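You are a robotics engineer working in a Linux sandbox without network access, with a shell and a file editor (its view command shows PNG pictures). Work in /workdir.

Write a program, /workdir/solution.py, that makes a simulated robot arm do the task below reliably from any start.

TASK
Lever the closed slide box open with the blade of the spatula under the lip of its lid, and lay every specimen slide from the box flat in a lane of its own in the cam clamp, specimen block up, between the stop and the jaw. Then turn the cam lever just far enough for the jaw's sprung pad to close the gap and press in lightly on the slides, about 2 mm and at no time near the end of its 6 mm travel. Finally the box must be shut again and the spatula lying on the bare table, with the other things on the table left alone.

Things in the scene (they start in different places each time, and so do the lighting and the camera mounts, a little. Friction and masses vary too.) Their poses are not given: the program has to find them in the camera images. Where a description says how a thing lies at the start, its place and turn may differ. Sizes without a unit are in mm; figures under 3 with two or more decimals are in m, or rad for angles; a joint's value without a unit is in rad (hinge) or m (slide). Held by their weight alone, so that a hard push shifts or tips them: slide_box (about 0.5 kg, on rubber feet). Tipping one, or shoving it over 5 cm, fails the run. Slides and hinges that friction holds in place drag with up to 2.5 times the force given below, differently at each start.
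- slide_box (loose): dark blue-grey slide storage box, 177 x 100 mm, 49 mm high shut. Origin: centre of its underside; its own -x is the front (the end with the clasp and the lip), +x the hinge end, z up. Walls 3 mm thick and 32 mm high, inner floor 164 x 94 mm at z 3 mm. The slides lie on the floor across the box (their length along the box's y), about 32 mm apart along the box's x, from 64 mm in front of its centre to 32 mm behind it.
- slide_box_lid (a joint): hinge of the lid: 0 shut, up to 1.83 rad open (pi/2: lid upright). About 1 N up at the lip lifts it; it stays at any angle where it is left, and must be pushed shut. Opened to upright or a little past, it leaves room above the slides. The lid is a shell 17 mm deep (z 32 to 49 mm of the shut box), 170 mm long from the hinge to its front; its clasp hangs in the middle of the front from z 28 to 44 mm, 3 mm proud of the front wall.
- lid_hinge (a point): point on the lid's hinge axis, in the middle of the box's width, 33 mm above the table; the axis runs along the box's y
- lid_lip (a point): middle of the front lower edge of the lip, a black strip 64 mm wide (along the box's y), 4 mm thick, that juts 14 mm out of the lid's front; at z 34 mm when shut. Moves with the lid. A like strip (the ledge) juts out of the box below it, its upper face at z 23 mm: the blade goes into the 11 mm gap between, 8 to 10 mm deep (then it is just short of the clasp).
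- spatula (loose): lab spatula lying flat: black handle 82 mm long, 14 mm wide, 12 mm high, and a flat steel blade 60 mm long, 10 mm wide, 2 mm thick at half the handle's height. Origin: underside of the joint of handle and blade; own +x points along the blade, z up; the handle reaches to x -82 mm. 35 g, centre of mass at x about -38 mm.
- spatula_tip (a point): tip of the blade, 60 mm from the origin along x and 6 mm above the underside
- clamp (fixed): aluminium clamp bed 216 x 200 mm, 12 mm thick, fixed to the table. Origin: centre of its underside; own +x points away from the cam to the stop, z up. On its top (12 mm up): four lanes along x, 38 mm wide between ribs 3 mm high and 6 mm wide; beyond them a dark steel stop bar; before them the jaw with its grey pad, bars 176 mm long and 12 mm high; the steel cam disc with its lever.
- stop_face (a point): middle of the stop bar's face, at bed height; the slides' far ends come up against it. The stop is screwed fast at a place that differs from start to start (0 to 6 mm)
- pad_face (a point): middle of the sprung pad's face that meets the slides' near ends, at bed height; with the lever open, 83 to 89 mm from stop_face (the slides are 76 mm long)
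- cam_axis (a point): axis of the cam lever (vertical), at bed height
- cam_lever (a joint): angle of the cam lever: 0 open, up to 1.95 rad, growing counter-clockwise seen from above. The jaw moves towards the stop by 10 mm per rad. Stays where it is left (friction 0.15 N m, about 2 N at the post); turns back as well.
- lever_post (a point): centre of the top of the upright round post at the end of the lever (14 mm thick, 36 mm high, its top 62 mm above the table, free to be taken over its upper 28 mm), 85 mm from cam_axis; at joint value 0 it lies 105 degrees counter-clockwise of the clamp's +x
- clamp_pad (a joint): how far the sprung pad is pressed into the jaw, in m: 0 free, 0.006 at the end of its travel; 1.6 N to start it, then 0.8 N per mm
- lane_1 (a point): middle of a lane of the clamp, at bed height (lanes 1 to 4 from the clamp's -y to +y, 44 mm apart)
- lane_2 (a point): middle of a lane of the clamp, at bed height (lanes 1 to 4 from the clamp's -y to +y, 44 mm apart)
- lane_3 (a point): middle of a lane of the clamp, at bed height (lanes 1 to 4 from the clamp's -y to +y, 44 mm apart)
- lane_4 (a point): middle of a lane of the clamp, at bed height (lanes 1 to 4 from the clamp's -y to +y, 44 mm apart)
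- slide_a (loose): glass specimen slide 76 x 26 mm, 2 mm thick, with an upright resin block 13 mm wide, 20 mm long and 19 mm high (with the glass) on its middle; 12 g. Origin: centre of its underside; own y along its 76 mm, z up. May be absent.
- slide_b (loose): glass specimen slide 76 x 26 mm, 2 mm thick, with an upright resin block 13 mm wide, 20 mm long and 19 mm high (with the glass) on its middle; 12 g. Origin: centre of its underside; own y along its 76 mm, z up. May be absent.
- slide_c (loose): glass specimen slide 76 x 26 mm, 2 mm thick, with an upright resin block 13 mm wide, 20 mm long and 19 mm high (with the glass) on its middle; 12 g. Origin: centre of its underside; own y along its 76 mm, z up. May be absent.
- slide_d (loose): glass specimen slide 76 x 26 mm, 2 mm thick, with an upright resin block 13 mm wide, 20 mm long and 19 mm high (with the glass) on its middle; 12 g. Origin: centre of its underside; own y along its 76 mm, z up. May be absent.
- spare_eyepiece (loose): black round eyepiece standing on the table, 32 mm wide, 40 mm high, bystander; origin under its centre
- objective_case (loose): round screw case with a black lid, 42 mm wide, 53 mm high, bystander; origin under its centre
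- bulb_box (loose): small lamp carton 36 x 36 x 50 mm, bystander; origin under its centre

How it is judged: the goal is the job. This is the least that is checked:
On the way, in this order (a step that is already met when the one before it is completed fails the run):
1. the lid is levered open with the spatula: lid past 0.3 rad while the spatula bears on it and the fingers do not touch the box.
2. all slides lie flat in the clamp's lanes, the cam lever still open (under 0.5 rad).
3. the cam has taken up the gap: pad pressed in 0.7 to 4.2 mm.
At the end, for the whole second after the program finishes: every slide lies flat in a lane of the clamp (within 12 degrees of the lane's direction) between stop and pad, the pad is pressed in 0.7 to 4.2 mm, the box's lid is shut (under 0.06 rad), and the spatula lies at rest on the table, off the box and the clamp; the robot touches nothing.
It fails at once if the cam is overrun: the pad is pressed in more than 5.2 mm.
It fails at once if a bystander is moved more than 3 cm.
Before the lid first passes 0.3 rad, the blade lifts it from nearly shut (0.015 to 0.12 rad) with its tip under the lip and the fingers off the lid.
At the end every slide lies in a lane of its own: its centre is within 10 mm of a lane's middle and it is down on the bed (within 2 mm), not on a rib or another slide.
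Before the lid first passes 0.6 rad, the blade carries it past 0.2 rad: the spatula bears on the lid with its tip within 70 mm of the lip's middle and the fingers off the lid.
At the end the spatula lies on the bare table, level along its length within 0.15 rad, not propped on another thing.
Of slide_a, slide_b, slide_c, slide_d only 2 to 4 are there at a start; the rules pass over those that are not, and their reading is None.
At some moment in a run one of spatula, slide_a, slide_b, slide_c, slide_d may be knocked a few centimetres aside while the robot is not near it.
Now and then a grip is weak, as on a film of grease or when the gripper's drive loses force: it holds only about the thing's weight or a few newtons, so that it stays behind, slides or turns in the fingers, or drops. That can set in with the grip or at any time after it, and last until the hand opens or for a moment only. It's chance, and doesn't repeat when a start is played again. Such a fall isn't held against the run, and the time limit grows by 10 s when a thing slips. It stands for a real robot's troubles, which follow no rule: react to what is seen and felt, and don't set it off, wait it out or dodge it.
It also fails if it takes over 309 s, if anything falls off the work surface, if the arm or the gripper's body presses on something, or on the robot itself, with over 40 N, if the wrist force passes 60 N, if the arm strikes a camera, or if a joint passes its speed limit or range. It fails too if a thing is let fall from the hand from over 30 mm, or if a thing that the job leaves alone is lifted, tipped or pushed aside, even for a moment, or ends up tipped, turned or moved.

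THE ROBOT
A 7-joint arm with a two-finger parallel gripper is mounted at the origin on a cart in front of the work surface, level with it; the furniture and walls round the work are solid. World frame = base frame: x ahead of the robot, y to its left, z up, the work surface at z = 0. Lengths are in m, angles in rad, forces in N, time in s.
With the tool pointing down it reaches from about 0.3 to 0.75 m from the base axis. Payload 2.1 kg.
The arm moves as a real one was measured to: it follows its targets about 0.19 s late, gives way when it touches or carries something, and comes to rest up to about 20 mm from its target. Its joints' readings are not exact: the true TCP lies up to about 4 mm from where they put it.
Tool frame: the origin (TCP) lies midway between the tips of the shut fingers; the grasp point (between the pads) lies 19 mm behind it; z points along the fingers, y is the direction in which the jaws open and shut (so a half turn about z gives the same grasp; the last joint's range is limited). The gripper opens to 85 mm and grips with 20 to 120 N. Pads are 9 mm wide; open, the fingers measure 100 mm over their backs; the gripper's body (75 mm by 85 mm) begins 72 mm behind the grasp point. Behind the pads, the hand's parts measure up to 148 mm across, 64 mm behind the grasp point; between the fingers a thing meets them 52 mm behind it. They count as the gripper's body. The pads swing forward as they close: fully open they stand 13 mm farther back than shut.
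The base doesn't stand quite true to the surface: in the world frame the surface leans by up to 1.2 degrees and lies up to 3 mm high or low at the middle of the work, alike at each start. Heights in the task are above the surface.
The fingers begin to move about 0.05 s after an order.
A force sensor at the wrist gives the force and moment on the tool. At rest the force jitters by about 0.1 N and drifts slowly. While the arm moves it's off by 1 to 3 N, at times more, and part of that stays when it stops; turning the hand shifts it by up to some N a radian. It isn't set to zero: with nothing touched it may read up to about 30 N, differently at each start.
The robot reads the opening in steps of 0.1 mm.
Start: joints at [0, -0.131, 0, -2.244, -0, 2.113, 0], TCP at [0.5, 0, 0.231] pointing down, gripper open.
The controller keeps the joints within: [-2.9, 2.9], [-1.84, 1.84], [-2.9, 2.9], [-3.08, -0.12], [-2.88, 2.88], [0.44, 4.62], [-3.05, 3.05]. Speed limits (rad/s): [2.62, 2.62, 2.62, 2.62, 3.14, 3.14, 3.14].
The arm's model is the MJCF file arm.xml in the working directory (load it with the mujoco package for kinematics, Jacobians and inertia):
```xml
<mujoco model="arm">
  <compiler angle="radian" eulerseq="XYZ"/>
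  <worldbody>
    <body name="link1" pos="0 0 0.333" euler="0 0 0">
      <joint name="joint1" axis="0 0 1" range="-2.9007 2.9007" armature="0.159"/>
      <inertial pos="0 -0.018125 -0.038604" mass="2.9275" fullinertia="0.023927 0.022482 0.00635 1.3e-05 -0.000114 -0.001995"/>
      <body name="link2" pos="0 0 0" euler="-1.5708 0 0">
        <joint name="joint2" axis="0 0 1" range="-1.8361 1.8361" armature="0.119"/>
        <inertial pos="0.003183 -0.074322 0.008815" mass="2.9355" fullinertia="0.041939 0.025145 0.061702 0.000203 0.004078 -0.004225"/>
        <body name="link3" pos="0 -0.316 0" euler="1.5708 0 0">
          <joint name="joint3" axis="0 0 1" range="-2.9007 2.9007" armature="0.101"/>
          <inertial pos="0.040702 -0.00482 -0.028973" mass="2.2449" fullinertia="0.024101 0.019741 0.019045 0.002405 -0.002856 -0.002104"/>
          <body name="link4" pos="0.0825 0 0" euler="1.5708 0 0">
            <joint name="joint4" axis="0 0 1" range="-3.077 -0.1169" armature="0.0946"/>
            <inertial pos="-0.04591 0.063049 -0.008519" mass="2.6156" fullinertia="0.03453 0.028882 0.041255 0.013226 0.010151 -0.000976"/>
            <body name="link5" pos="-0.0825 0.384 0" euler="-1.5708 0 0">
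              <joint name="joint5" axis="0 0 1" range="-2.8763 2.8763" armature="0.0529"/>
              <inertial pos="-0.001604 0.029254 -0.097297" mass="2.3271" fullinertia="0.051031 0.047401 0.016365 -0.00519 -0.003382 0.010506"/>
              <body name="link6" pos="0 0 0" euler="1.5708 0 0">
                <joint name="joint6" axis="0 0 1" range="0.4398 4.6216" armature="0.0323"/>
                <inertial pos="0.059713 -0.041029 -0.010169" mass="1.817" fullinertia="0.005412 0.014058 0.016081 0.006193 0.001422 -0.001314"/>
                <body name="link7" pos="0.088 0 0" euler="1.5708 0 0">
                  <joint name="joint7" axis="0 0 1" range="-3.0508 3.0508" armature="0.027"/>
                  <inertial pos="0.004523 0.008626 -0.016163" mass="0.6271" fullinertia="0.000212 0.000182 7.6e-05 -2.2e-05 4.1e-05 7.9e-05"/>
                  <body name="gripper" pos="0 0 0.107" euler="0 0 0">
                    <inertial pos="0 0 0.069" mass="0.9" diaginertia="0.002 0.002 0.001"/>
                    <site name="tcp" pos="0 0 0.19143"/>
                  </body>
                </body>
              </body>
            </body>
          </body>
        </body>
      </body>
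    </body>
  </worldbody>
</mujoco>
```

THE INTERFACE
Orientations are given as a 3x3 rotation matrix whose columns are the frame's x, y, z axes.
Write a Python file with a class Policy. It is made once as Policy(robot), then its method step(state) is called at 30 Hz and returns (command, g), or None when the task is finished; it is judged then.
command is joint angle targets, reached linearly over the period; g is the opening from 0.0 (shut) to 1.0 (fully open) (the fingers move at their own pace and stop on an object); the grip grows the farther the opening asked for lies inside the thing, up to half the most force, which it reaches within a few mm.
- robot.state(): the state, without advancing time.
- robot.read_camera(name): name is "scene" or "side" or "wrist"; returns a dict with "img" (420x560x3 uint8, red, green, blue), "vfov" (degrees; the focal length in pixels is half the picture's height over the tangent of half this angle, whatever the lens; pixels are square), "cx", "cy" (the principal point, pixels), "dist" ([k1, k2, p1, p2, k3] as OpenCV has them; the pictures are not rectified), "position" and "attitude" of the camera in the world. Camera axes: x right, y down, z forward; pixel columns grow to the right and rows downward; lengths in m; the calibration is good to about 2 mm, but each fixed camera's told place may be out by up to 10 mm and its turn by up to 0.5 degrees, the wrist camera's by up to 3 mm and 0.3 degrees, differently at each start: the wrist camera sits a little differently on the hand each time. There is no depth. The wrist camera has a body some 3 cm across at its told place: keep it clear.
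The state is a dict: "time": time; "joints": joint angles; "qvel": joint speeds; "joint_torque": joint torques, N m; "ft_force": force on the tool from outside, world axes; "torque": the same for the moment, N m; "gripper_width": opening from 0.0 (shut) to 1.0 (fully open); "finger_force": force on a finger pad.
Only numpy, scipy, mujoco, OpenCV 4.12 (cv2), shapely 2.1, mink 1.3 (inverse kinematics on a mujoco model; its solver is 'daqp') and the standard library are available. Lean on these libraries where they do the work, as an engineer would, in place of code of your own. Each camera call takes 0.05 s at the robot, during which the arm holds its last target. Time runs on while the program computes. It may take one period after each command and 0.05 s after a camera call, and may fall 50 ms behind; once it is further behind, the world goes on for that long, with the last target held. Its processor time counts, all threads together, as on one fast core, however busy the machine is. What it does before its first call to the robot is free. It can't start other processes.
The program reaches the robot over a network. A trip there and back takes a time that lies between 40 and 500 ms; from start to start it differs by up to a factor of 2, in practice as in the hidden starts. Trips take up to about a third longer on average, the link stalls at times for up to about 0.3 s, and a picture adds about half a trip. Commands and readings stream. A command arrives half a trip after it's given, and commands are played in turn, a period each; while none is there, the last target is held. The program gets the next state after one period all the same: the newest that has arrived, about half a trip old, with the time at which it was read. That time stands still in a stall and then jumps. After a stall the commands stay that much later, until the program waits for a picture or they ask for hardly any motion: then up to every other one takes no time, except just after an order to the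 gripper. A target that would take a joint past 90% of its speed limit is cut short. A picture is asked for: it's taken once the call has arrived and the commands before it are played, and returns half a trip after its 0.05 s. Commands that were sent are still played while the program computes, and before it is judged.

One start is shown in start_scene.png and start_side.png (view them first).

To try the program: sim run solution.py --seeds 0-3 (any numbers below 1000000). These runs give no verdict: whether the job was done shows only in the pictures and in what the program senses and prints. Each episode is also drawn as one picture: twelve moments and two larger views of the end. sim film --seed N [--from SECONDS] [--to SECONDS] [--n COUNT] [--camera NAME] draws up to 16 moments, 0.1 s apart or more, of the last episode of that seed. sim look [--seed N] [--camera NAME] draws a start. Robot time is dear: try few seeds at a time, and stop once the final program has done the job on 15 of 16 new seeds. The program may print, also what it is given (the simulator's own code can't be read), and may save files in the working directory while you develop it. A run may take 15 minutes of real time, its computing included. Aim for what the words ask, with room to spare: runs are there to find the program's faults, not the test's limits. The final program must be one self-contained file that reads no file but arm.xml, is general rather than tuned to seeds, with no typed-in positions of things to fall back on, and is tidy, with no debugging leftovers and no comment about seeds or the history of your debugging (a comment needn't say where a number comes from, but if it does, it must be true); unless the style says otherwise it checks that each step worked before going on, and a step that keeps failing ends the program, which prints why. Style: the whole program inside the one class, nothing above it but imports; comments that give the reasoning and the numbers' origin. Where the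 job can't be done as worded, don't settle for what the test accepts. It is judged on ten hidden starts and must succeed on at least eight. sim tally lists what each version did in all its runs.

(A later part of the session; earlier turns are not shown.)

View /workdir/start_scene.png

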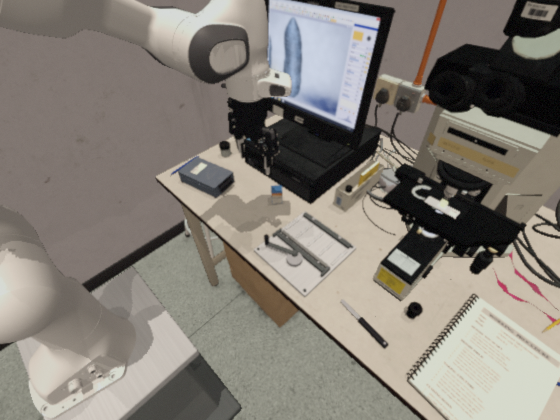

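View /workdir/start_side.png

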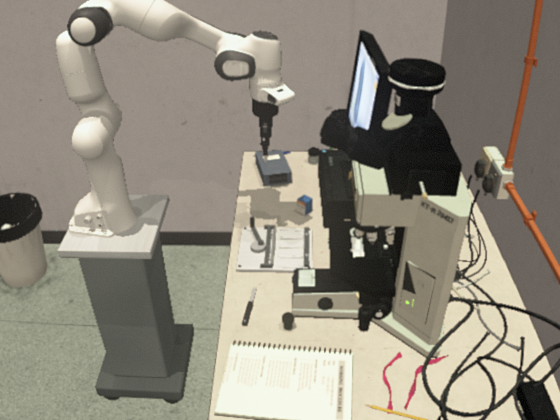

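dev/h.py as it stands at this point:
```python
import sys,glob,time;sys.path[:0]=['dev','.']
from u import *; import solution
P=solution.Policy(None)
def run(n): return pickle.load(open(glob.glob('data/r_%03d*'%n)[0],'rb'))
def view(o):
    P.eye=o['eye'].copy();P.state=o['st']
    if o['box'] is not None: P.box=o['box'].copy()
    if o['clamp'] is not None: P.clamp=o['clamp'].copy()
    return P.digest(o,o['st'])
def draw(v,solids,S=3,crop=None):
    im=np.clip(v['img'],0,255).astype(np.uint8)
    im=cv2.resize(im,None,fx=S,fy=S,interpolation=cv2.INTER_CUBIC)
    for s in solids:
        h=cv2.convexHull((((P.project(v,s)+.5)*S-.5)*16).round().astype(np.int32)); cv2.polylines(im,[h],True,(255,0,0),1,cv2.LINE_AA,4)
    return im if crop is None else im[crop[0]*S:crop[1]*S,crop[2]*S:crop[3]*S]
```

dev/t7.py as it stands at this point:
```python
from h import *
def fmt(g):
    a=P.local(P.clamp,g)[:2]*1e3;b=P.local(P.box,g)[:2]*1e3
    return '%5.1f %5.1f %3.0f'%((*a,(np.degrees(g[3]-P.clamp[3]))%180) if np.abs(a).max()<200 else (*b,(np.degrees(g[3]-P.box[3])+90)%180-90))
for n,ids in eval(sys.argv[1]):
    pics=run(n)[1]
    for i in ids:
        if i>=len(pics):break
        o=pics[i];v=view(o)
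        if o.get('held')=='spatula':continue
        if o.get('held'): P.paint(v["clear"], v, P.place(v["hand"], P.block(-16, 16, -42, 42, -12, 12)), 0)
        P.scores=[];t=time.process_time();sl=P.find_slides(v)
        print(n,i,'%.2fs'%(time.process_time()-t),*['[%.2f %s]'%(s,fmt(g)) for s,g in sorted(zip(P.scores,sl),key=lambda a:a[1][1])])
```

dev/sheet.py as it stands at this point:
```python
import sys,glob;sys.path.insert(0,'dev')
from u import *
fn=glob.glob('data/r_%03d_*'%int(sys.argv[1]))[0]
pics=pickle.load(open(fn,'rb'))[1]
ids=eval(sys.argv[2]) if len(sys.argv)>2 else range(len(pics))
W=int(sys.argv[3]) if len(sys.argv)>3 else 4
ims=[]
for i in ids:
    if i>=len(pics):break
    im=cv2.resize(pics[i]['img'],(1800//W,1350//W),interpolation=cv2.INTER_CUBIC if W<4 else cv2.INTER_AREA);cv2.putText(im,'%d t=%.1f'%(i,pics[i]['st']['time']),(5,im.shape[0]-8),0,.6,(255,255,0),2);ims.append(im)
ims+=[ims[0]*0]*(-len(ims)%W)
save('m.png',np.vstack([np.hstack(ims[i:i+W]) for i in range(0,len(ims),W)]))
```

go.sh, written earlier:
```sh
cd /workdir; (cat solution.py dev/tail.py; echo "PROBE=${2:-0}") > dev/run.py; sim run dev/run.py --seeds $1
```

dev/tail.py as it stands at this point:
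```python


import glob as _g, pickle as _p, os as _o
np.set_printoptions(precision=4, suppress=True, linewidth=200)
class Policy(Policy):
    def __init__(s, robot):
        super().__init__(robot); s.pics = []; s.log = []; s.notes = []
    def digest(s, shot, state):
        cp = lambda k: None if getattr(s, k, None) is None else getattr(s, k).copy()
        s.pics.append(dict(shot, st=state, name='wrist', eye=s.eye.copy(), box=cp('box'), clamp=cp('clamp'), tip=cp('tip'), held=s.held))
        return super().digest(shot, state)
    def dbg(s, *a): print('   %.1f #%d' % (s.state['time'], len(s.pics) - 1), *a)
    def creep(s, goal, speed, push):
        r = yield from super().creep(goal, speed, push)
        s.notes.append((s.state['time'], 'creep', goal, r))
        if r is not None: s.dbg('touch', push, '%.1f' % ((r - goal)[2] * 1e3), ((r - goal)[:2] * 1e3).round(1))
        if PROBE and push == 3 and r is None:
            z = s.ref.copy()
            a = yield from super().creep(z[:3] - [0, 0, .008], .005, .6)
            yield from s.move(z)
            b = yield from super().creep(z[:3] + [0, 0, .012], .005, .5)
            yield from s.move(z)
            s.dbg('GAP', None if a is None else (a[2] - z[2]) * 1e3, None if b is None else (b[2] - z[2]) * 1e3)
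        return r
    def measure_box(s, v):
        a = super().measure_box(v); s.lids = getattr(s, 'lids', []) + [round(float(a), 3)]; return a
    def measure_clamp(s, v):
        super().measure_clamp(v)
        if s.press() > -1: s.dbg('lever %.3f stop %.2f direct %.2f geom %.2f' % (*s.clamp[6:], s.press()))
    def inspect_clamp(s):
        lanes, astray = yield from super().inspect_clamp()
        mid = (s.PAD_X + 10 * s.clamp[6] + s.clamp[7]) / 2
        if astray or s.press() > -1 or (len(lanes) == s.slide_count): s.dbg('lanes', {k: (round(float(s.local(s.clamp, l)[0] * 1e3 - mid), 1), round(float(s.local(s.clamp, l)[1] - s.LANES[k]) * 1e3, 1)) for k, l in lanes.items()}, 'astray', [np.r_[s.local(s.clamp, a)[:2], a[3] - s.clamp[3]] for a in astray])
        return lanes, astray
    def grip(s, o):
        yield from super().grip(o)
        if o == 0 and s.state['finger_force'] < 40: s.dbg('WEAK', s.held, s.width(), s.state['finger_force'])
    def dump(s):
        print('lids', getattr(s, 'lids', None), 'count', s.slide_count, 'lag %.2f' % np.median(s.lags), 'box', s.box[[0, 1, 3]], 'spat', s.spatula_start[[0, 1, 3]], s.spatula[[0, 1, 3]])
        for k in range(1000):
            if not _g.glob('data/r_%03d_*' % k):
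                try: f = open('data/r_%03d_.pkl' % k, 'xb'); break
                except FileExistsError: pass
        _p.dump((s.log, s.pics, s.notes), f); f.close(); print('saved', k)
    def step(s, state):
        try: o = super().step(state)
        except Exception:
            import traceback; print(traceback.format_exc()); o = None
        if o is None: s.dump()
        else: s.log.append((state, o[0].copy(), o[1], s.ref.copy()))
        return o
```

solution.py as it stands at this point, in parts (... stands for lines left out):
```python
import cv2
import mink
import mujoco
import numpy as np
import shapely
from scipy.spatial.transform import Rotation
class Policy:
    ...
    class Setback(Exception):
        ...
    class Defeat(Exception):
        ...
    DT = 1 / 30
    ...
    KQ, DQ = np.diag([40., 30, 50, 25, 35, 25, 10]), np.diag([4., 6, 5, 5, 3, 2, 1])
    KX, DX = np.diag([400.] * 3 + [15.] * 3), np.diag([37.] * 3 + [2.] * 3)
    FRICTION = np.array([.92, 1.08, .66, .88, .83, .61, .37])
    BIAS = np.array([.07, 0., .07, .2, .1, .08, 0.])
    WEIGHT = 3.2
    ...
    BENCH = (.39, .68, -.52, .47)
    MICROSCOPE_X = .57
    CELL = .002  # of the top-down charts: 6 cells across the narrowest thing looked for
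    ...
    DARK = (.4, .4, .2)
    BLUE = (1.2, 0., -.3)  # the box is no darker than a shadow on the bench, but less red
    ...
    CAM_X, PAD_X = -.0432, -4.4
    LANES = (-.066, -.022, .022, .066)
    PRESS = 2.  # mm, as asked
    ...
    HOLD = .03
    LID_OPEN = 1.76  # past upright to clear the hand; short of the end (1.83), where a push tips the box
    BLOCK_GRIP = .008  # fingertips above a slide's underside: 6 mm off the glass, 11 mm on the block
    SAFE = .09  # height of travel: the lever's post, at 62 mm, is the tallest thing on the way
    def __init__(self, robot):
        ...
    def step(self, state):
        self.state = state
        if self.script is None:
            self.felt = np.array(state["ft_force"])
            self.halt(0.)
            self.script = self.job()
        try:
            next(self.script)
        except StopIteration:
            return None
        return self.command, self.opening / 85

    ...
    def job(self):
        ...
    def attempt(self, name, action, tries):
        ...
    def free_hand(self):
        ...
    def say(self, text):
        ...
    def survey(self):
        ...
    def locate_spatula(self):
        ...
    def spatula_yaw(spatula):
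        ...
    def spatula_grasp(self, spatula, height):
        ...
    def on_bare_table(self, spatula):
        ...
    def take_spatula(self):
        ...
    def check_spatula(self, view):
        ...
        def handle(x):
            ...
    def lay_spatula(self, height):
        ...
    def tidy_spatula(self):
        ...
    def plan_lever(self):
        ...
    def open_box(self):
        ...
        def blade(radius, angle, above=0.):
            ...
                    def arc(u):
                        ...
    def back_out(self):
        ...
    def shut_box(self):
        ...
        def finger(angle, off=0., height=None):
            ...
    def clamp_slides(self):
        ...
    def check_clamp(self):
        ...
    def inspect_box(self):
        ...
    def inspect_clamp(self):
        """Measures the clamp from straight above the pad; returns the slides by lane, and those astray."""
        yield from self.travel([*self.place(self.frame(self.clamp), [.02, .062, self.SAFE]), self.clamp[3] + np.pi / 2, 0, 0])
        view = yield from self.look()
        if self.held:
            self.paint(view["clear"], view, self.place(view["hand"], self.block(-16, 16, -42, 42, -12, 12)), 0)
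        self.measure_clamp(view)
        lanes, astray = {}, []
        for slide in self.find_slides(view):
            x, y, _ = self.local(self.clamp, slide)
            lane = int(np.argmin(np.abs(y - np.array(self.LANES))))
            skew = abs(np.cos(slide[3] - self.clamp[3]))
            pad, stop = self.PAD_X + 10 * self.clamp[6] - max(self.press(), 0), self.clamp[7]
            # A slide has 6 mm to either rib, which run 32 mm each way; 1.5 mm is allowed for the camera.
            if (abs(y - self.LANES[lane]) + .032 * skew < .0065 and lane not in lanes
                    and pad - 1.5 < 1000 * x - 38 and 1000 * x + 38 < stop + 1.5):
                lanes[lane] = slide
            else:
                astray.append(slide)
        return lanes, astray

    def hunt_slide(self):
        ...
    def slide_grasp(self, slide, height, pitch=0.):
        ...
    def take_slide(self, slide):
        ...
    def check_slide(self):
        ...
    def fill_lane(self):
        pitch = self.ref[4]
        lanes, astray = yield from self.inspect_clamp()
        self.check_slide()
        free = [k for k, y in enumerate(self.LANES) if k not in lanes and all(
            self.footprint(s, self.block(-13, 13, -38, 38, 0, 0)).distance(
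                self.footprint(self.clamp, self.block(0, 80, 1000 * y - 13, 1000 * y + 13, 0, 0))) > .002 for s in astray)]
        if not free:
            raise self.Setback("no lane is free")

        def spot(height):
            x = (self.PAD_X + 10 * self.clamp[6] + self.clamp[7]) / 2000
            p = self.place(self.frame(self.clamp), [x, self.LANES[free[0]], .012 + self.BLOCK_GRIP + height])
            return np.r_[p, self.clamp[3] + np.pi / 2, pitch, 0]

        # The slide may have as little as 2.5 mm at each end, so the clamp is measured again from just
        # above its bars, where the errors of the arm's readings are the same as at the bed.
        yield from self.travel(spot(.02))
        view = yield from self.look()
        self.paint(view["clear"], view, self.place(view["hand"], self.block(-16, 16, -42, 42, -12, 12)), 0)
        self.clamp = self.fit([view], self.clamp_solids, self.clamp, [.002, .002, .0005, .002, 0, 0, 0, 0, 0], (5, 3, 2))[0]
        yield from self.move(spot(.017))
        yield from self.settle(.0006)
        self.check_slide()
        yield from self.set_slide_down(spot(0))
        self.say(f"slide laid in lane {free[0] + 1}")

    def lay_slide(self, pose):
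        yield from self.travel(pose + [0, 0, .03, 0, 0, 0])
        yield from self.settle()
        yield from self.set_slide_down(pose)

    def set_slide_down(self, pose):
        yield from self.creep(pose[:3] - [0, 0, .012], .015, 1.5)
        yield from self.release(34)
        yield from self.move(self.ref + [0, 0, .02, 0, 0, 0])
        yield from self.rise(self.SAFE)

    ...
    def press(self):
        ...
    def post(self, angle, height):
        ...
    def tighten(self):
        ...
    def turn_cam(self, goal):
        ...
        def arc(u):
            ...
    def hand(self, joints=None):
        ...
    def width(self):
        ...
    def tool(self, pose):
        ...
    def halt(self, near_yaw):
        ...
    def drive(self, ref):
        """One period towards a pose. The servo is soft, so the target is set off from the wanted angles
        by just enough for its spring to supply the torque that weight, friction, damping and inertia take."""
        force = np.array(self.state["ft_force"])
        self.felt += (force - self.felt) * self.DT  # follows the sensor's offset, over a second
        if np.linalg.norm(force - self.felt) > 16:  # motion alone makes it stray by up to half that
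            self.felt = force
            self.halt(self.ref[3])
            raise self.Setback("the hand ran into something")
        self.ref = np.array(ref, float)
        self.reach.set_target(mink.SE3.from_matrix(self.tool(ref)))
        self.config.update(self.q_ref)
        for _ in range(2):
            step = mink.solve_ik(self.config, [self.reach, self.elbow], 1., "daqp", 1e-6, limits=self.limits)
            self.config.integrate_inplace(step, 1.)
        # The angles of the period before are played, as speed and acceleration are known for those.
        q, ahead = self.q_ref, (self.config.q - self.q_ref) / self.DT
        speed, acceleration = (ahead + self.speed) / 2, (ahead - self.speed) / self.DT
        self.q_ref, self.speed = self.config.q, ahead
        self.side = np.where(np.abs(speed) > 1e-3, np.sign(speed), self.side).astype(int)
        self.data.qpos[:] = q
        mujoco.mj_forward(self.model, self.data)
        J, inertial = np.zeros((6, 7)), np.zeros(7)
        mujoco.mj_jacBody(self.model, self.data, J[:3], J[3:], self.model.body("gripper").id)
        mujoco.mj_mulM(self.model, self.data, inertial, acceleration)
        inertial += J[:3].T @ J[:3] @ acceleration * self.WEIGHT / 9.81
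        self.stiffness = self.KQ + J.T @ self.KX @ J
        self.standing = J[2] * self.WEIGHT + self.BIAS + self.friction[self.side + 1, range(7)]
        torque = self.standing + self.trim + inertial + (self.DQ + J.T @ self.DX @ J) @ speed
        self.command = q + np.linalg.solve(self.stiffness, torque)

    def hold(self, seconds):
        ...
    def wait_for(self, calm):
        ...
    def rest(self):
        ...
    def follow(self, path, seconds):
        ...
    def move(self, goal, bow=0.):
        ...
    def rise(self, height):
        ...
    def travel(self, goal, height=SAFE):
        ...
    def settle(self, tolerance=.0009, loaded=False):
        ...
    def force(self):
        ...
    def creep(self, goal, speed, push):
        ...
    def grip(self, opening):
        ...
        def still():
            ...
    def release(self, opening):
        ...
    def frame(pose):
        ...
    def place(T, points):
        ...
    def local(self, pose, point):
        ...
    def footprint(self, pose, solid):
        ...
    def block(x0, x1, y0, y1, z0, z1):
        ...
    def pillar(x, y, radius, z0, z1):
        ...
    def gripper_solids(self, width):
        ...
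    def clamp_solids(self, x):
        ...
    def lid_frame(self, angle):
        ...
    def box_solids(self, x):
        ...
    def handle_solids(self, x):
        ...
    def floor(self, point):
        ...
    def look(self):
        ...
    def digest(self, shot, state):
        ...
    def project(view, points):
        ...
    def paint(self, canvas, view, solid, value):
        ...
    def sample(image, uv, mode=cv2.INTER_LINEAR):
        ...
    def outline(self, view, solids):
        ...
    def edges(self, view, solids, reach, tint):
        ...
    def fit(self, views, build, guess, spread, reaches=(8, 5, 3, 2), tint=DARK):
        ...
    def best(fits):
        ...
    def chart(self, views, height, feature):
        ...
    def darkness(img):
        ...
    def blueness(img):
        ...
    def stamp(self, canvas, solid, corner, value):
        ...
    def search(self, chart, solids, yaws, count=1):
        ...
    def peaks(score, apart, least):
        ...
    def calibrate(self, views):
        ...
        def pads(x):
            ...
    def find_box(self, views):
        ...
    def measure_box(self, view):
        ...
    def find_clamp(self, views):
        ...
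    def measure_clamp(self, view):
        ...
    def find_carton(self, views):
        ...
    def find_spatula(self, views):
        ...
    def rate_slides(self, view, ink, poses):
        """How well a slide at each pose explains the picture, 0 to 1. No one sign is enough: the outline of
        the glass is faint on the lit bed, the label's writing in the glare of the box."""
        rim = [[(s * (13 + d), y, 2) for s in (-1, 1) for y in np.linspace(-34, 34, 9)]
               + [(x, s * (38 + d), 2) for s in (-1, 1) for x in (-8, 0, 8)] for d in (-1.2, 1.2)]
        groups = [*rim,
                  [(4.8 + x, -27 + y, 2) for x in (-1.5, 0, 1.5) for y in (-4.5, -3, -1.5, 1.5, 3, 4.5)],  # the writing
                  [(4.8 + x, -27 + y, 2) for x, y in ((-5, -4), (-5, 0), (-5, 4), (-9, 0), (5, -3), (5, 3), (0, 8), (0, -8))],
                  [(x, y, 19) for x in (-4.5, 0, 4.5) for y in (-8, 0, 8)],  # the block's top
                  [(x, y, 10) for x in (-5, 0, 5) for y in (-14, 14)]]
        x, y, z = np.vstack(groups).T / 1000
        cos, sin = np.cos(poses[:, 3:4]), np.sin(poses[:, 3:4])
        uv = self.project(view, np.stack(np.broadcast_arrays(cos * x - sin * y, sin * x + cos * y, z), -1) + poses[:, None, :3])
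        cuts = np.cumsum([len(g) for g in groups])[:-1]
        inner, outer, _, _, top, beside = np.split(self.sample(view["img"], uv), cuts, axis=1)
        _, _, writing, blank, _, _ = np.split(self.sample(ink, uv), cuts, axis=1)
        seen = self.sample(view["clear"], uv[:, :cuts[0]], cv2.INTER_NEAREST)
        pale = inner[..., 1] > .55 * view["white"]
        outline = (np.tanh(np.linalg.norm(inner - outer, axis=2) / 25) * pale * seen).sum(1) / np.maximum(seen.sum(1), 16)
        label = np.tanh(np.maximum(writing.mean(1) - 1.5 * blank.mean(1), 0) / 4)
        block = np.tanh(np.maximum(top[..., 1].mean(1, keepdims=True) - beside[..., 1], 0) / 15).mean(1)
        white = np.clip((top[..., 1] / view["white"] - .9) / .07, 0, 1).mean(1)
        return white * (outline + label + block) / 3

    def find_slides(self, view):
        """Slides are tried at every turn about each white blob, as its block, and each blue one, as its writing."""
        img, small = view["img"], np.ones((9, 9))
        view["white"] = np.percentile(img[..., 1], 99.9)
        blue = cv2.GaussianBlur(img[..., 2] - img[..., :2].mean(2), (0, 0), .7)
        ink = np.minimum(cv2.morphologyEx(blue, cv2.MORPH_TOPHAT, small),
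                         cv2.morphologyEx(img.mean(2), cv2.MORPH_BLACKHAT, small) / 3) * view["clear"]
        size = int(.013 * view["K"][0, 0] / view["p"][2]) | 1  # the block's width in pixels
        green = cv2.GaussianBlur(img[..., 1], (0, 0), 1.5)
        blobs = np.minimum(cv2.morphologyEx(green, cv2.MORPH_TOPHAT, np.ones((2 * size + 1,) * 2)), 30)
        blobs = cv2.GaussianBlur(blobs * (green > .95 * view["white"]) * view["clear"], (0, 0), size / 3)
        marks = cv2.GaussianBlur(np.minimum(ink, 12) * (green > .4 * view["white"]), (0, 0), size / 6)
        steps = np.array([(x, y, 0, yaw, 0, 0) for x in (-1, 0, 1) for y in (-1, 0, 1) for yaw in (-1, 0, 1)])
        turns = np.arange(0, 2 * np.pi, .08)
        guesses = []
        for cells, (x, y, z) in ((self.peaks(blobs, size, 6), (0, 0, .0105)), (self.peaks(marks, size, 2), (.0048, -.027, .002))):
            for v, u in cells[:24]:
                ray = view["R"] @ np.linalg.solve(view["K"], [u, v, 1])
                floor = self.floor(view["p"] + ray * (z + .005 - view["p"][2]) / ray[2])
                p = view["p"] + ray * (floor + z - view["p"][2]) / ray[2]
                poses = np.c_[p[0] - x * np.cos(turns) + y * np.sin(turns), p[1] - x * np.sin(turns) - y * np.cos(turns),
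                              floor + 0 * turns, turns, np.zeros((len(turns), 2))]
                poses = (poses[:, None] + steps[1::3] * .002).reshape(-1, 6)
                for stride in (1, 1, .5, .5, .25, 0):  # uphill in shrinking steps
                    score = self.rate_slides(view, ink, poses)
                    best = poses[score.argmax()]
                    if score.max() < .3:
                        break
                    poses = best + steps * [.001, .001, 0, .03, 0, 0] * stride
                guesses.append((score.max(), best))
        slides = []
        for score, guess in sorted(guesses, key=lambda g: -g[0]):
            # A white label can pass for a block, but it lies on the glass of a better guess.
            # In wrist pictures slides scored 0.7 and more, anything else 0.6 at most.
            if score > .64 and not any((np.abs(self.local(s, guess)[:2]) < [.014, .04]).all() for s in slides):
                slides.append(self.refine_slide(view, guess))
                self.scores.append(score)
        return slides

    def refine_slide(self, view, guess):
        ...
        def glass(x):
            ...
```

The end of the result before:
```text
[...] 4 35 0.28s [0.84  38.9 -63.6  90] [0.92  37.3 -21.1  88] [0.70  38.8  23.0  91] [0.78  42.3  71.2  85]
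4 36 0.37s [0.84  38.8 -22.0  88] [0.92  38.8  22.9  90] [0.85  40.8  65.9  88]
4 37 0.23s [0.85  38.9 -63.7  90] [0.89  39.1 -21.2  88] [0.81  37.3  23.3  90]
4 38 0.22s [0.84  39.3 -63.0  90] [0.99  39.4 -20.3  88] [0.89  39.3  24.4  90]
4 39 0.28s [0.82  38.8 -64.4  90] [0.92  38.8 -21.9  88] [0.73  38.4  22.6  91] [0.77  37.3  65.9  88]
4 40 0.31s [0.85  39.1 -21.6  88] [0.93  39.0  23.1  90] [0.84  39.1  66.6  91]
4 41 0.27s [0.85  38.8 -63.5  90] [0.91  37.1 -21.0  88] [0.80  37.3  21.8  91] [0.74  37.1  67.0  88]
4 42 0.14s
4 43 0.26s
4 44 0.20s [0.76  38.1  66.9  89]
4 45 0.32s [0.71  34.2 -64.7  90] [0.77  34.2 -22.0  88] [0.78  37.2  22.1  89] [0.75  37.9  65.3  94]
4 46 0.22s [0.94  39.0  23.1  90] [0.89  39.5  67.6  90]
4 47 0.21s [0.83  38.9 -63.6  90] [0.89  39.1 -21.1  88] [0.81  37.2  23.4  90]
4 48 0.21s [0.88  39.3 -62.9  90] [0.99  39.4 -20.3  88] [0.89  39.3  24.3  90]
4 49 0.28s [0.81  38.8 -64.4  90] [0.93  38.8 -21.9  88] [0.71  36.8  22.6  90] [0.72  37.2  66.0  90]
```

```bash
cd /workdir && cat > dev/t8.py <<'E'
from h import *
rows=[]
for n,i in ((4,22),(4,15),(4,24),(2,19),(4,31)):
    o=run(n)[1][i];v=view(o)
    if o.get('held'): P.paint(v["clear"], v, P.place(v["hand"], P.block(-16, 16, -42, 42, -12, 12)), 0)
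    g=sorted(P.find_slides(v),key=lambda g:g[1])[-1 if i==31 else 0]; r=[]
    for z in (2,19):
        grid=np.stack(np.broadcast_arrays(np.arange(-18,18,.125)[:,None],np.arange(-44,44,.125),z),-1)/1000
        im=np.clip(P.sample(v['img'],P.project(v,P.place(P.frame(g),grid)),cv2.INTER_CUBIC),0,255).astype(np.uint8)
        f=lambda x,y:(int((y+44)*8),int((x+18)*8))
        if z==2:
            cv2.rectangle(im,f(-13,-38),f(13,38),(255,0,0)); cv2.circle(im,f(4.8,-27),3,(255,0,0))
        else: cv2.rectangle(im,f(-6.5,-10),f(6.5,10),(255,0,0))
        r.append(im)
    rows.append(np.hstack(r))
save('m.png',np.vstack(rows))
E
python dev/t8.py
```

View /workdir/m.png

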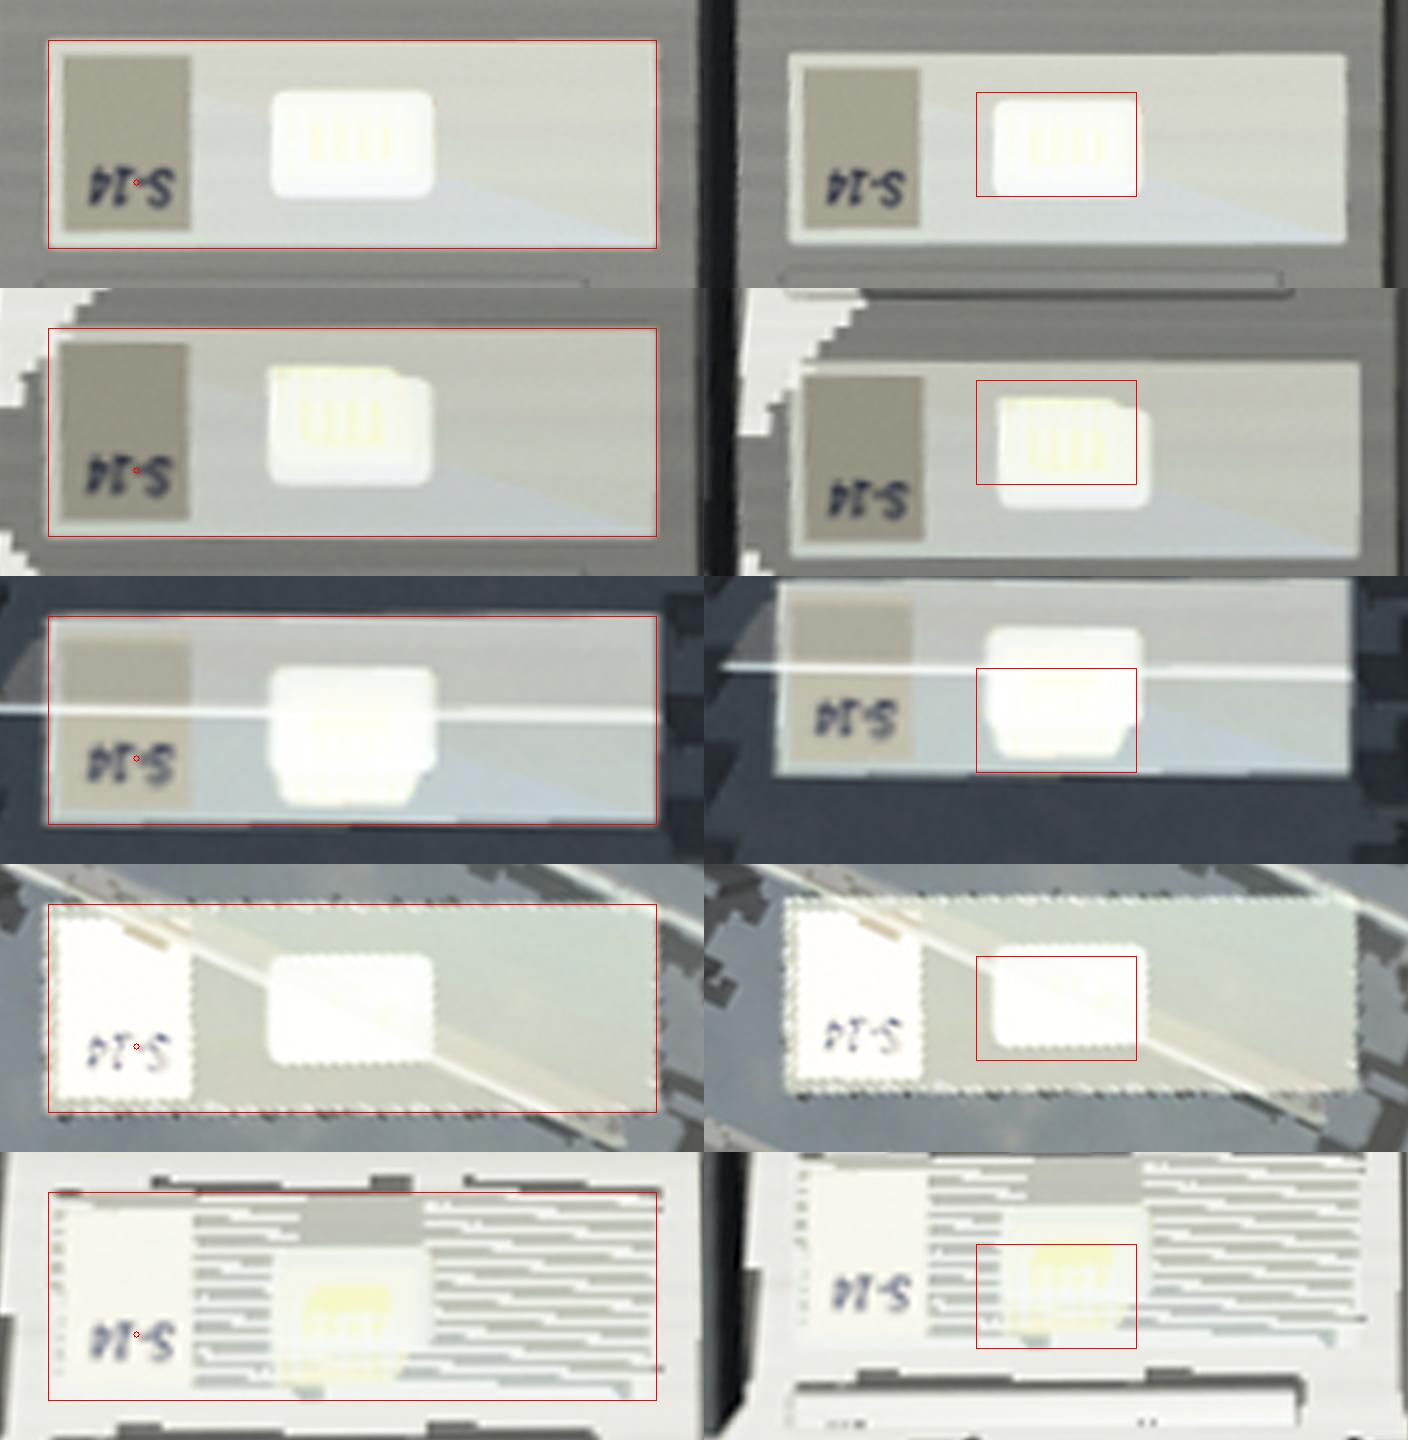

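```bash
cd /workdir && python - <<'E'
s=open('solution.py').read()
s=s.replace("4.8 + x, -27 + y","5.5 + x, -27.6 + y").replace("(.0048, -.027, .002)","(.0055, -.0276, .002)")
s=s.replace("[(x, y, 19) for x in (-4.5, 0, 4.5) for y in (-8, 0, 8)],  # the block's top","[(x * k, y * k, z) for k, z in ((1, 5), (.65, 18)) for x in (-5, 0, 5) for y in (-8.5, 0, 8.5)],  # the block tapers")
open('solution.py','w').write(s)
E
python dev/t7.py '(2,range(14,30)),(4,range(12,50))'; sed -i 's/score > .64/score > .45/' solution.py;  python dev/t7.py '(2,range(14,30)),(4,range(12,50))' | grep -o '\[0\.[456][^]]*\]' | sort -r | head -20;  sed -i 's/score > .45/score > .64/' solution.py
```

```text
2 14 0.53s [0.74 -67.9  -2.8  19] [0.87  27.5  -3.8  -2]
2 15 0.56s [0.73 -68.5  -2.8  -1] [0.80  27.5  -3.6  -2]
2 16 0.46s
2 17 0.57s
2 18 0.37s [0.86 -10.7   0.4  25] [0.91  31.0  -3.9  -1]
2 19 0.28s [0.90 -10.6   0.3  25]
2 20 0.41s [0.66 -169.0  17.3  84]
2 21 0.31s
2 22 0.36s [0.96  45.8 -67.0  90]
2 23 0.23s [0.87 -10.7   0.4  25]
2 24 0.34s [0.93  46.9 -66.6  89]
2 25 0.37s [0.83  46.1 -66.1  90]
2 26 0.52s
2 27 0.31s [0.94  46.5 -66.1  90]
2 28 0.55s [0.71 -11.2  -0.7  51]
2 29 0.37s
4 12 0.57s [0.99 -51.4   9.9   1] [0.98 -24.8   4.0  -0] [0.98   1.2   3.2   1] [0.96  34.2   3.4   1]
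4 13 0.17s
4 14 0.06s
4 15 0.24s [1.00  38.8 -64.2  90]
4 16 0.26s [0.97 -24.6   4.0   0] [0.97   1.7   3.3   1] [0.98  34.2   3.4   1]
4 17 0.13s [1.00  39.1 -63.9  90]
4 18 0.11s [0.98  39.2 -62.8  90]
4 19 0.21s [1.00  38.9 -64.2  90] [0.95  38.9 -21.6  88]
4 20 0.19s [1.00   2.4   3.4   1] [0.99  34.2   3.3   1]
4 21 0.20s [1.00  39.0 -63.8  90] [0.96  39.0 -21.2  88]
4 22 0.14s [0.99  39.3 -62.7  90] [0.96  39.4 -20.2  88]
4 23 0.25s [0.99  38.9 -64.4  90] [0.96  38.9 -21.7  88] [0.90  37.1  22.7  90]
4 24 0.19s [1.00  34.1   3.4   1]
4 25 0.24s [1.00  39.0 -63.6  90] [0.96  39.0 -21.2  88] [0.92  38.9  22.1  91]
4 26 0.23s [0.97  39.3 -62.8  90] [0.99  39.4 -20.3  88] [0.96  39.3  24.3  90]
4 27 0.32s [0.99  38.8 -64.5  90] [0.96  38.9 -21.9  88] [0.89  36.9  22.5  90] [0.85  37.4  64.1  92]
4 28 0.28s [1.00  39.1  22.9  90] [0.91  38.6  65.8  90]
4 29 0.23s [1.00  38.9 -63.7  90] [0.96  39.0 -21.2  88] [0.94  39.0  23.7  90]
4 30 0.23s [0.95  39.3 -62.8  90] [0.99  39.4 -20.2  89] [0.96  39.3  24.4  90]
4 31 0.31s [0.99  38.8 -64.5  90] [0.96  38.9 -21.9  88] [0.89  36.7  22.7  90] [0.85  39.1  65.2  90]
4 32 0.34s [1.00  39.1 -21.7  88] [0.93  39.1  23.1  90] [0.86  39.5  65.5  89]
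4 33 0.30s [1.00  39.0 -63.7  90] [0.95  39.1 -21.1  88] [0.87  39.2  23.1  91] [0.87  41.5  67.1  89]
4 34 0.44s [0.99  39.4 -64.7  90] [0.80  39.3 -22.6  90] [0.80  39.0  22.3  89] [0.76  41.3  65.7  89]
4 35 0.31s [0.99  38.9 -63.6  90] [0.95  39.0 -21.1  88] [0.87  38.6  23.5  90] [0.87  41.2  66.7  92]
4 36 0.39s [0.92  38.8 -22.0  88] [0.92  38.8  22.9  90] [0.87  40.7  65.9  88]
4 37 0.23s [1.00  38.9 -63.7  90] [0.96  39.1 -21.2  88] [0.93  39.0  23.3  90]
4 38 0.23s [0.97  39.3 -63.0  90] [0.99  39.4 -20.3  88] [0.96  39.3  24.4  90]
4 39 0.29s [1.00  38.8 -64.4  90] [0.96  38.8 -21.9  88] [0.90  36.8  22.7  90] [0.86  39.2  66.9  91]
4 40 0.34s [1.00  39.1 -21.7  88] [0.94  39.0  23.1  90] [0.88  39.1  67.2  90]
4 41 0.30s [0.99  38.9 -63.5  90] [0.96  39.0 -21.1  88] [0.89  37.2  23.2  90] [0.86  39.4  66.6  90]
4 42 0.15s
4 43 0.29s
4 44 0.23s [0.78  39.5  66.9  89]
4 45 0.36s [0.92  39.0 -64.6  90] [0.93  39.0 -22.1  88] [0.87  37.5  22.1  89] [0.89  39.3  70.3  86]
4 46 0.24s [1.00  39.0  23.1  90] [0.91  39.5  67.5  90]
4 47 0.23s [1.00  38.9 -63.5  90] [0.95  39.1 -21.1  88] [0.94  39.0  23.4  90]
4 48 0.23s [0.97  39.3 -62.9  90] [0.99  39.4 -20.3  88] [0.96  39.3  24.3  90]
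4 49 0.30s [1.00  38.8 -64.4  90] [0.96  38.8 -21.9  88] [0.90  36.6  22.6  90] [0.88  38.3  66.1  90]
[0.66 -169.0  17.3  84]
[0.62  48.2 -24.4 -13]
[0.61  46.7 -59.5  90]
[0.54  71.6  73.4  61]
[0.52 -80.0 -29.0 147]
[0.52 -69.7  92.2  84]
[0.51 -95.3  50.3 104]
[0.51  25.9  19.9  48]
[0.50 -75.2  25.7 180]
[0.49  61.7 -15.9  -4]
[0.48  71.2  68.5  63]
[0.47 -84.2  88.4  -4]
[0.47 -41.5  73.4 143]
[0.47  71.3  90.6  76]
[0.47  71.2  67.9  68]
[0.47  29.3  -6.9 -49]
[0.45  47.9  94.9  38]
```

```bash
cd /workdir && python - <<'E'
s=open('solution.py').read()
def rep(a,b):
    global s
    assert s.count(a)==1,a
    s=s.replace(a,b)
rep("""            # In wrist pictures slides scored 0.7 and more, anything else 0.6 at most.
            if score > .64""","""            # In trial pictures slides in full view scored 0.76 and more, anything else 0.66 at most.
            if score > .7""")
rep("""            self.felt = np.array(state["ft_force"])
""","""            self.felt, self.forces = np.array(state["ft_force"]), {}
""")
rep("""        force = np.array(self.state["ft_force"])
        self.felt +=""","""        self.forces = dict([*self.forces.items()][-2:] + [(self.state["time"], self.state["ft_force"])])
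        force = np.median([self.felt, *self.forces.values()], axis=0)  # a light tap rings with 20 N for one reading
        self.felt +=""")
rep("""        self.forces = dict([*self.forces.items()][-2:] + [(self.state["time"], self.state["ft_force"])])
        force = np.median([self.felt, *self.forces.values()], axis=0)  # a light""","""        self.forces[self.state["time"]] = self.state["ft_force"]
        self.forces = dict([*self.forces.items()][-3:])
        force = np.median([*self.forces.values()], axis=0)  # a light""")
rep("""            # A slide has 6 mm to either rib, which run 32 mm each way; 1.5 mm is allowed for the camera.
            if (abs(y - self.LANES[lane]) + .032 * skew < .0065 and lane not in lanes
                    and pad - 1.5 < 1000 * x - 38 and 1000 * x + 38 < stop + 1.5):""","""            # A slide has 6 mm to either rib, which run 32 mm each way; some 2 mm are allowed for the camera.
            if (abs(y - self.LANES[lane]) + .032 * skew < .0075 and lane not in lanes
                    and pad - 3 < 1000 * x - 38 and 1000 * x + 38 < stop + 3):""")
rep("""        yield from self.set_slide_down(spot(0))
""","""        touch = yield from self.creep(spot(-.012)[:3], .015, 1.5)
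        if touch is not None and touch[2] > spot(.009)[2]:
            raise self.Setback("the slide came down on the stop or the pad")  # they are 12 mm high
        yield from self.leave_slide()
""")
rep("""        yield from self.set_slide_down(pose)

    def set_slide_down(self, pose):
        yield from self.creep(pose[:3] - [0, 0, .012], .015, 1.5)
""","""        yield from self.creep(pose[:3] - [0, 0, .012], .015, 1.5)
        yield from self.leave_slide()

    def leave_slide(self):
""")
open('solution.py','w').write(s)
t=open('dev/tail.py').read()
t=t.replace("    def dump(s):","""    def find_slides(s, v):
        s.scores = []
        r = super().find_slides(v)
        if s.scores and min(s.scores) < .8: s.dbg('scores', np.round(s.scores, 2))
        return r
    def dump(s):""")
open('dev/tail.py','w').write(t)
E
sh dev/go.sh 2-3
```

```text
seed 2: ran (192.33 s, 6.7 s of it while the program computed)
  peaks (forces smoothed over 0.04 s; joint_speed as a share of its limit): {'wrist_N': 9.9, 'joint_speed': 0.66}
  printed:
       19.6 #4 touch 1.5 14.7 [-1.9  1.4]
       32.6 #6 touch 1.2 7.2 [1.3 0.2]
      48.5 s  lid open at 1.70 rad
       56.5 #10 touch 1.5 10.6 [-1.3  0.9]
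       80.4 #14 touch 1.5 11.5 [-1.3 -0. ]
      82.2 s  slide laid in lane 1
       101.9 #18 touch 1.5 11.9 [-1.   0.3]
     103.7 s  slide laid in lane 2
       122.7 #22 touch 1.5 11.8 [-0.9  0.2]
     124.7 s  slide laid in lane 3
       143.3 #26 touch 1.5 11.7 [-1.2  0.2]
     145.2 s  slide laid in lane 4
       146.3 #27 lanes {0: (-1.4, -0.2), 1: (-1.2, 0.4), 2: (-0.9, 0.2), 3: (-2.7, -3.0)} astray []
       151.8 #29 lanes {0: (-1.4, -0.1), 1: (-1.0, 0.5), 2: (-0.8, 0.4), 3: (-1.2, -1.3)} astray []
       168.0 #30 lever 1.488 stop 84.79 direct 2.52 geom 1.69
       168.0 #30 lanes {0: (-1.3, -0.4), 1: (-1.3, 0.1), 2: (-1.3, -0.3), 3: (-1.3, -1.2)} astray []
     168.0 s  4 slides clamped, pad pressed in 2.1 mm
       180.6 #31 touch 5 16.2 [0.3 0.6]
     182.9 s  lid shut at 0.012 rad
       190.6 #34 lever 1.489 stop 84.78 direct 2.57 geom 1.71
       190.6 #34 lanes {0: (-1.2, -0.5), 1: (-1.4, 0.1), 2: (-1.3, 0.3), 3: (-1.3, -1.1)} astray []
     190.6 s  done
    lids [-0.002, 0.172, 0.43, 0.994, 1.701, 1.749, 0.012] count 4 lag 0.29 box [0.5003 0.3062 1.5177] spat [ 0.5084 -0.3101  1.7935] [ 0.5063 -0.3082  1.8121]
    saved 6
seed 3: ran (148.94 s, 5.64 s of it while the program computed)
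  peaks (forces smoothed over 0.04 s; joint_speed as a share of its limit): {'wrist_N': 9.4, 'joint_speed': 0.66}
  printed:
       18.8 #4 touch 1.5 14.8 [-0.9  1. ]
       31.0 #6 touch 1.2 10.5 [ 0.7 -0. ]
      47.8 s  lid open at 1.74 rad
       54.6 #10 touch 1.5 10.8 [-1.1  0.6]
       77.3 #14 touch 1.5 11.5 [-0.8  0.4]
      79.3 s  slide laid in lane 1
       99.2 #18 touch 1.5 11.4 [-0.9 -0.4]
     101.1 s  slide laid in lane 2
       102.9 #19 lanes {0: (-0.9, 0.9), 1: (-0.4, -0.1)} astray []
       107.9 #21 lanes {0: (-0.9, 1.4), 1: (-1.3, -0.2)} astray []
       124.0 #22 lever 1.558 stop 85.39 direct 2.75 geom 1.79
       124.0 #22 lanes {1: (-1.3, -0.6), 0: (-1.3, 1.0)} astray []
     124.0 s  2 slides clamped, pad pressed in 2.3 mm
       136.5 #23 touch 5 16.4 [ 0.5 -0.3]
     139.0 s  lid shut at 0.012 rad
       147.3 #26 lever 1.558 stop 85.42 direct 2.79 geom 1.77
       147.3 #26 lanes {1: (-1.3, -0.5), 0: (-1.4, 1.0)} astray []
     147.3 s  done
    lids [-0.002, 0.187, 0.435, 0.997, 1.739, 1.747, 0.012] count 2 lag 0.29 box [0.5124 0.2256 1.6257] spat [ 0.455  -0.3932  1.625 ] [ 0.4535 -0.3903  1.6292]
    saved 5
seed 2 drawn, picture: /workdir/pics/film_10_2.png
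seed 3 drawn, picture: /workdir/pics/film_10_3.png
2 run
```

View /workdir/pics/film_10_2.png

```bash
cd /workdir && cat dev/t4.py; python dev/sheet.py 6 '[30,31,32,33,34,7]' 3
```

View /workdir/m.png

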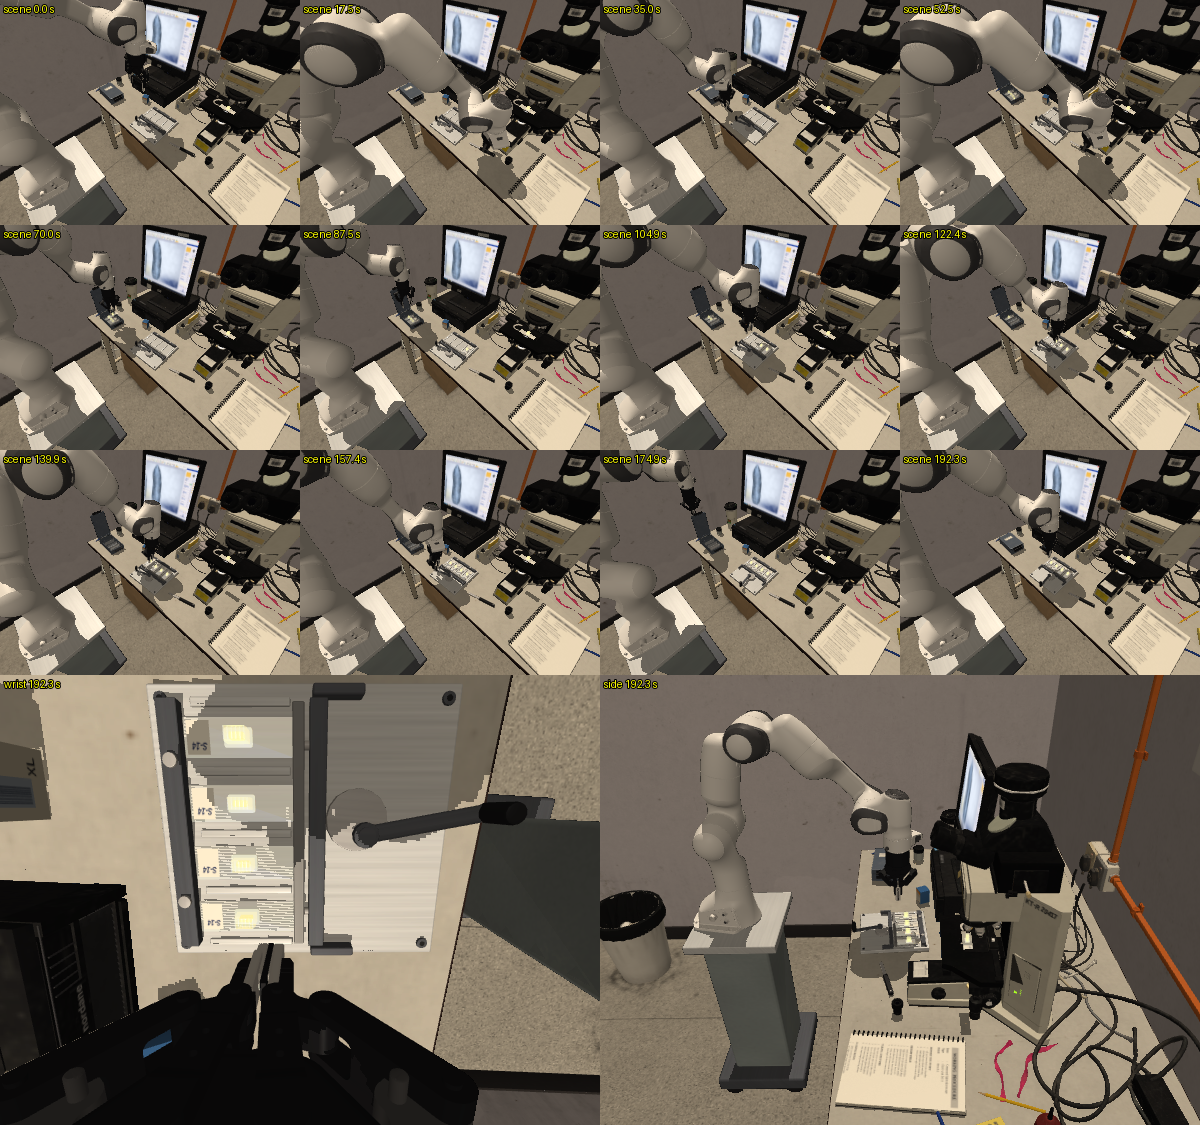

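```text
from h import *
pics=run(int(sys.argv[1]))[1]
for i in eval(sys.argv[2]):
    v=view(pics[i]);P.measure_clamp(v);c=P.clamp;print(i,c,'cam x',P.local(c,v['p'])*1e3,'model pad %.2f jawfront %.2f'%(P.PAD_X+10*c[6],P.PAD_X+10*c[6]-14))
    xs=np.arange(-35,102,.1)
    g=np.stack(np.broadcast_arrays(xs[None,:],np.r_[np.arange(-80,-12.),np.arange(25,80.)][:,None],24.),-1)/1000
    pr=np.median(P.sample(v['img'],P.project(v,P.place(P.frame(c),g)),cv2.INTER_CUBIC).mean(2),0)
    d=np.convolve(pr,[1,1,1,0,-1,-1,-1],'same')
    print(' '.join('%.1f(%d>%d)'%(xs[k],pr[k-10],pr[k+10]) for k in range(12,len(xs)-12) if abs(d[k])>14 and abs(d[k])==np.abs(d[k-6:k+7]).max()))
```

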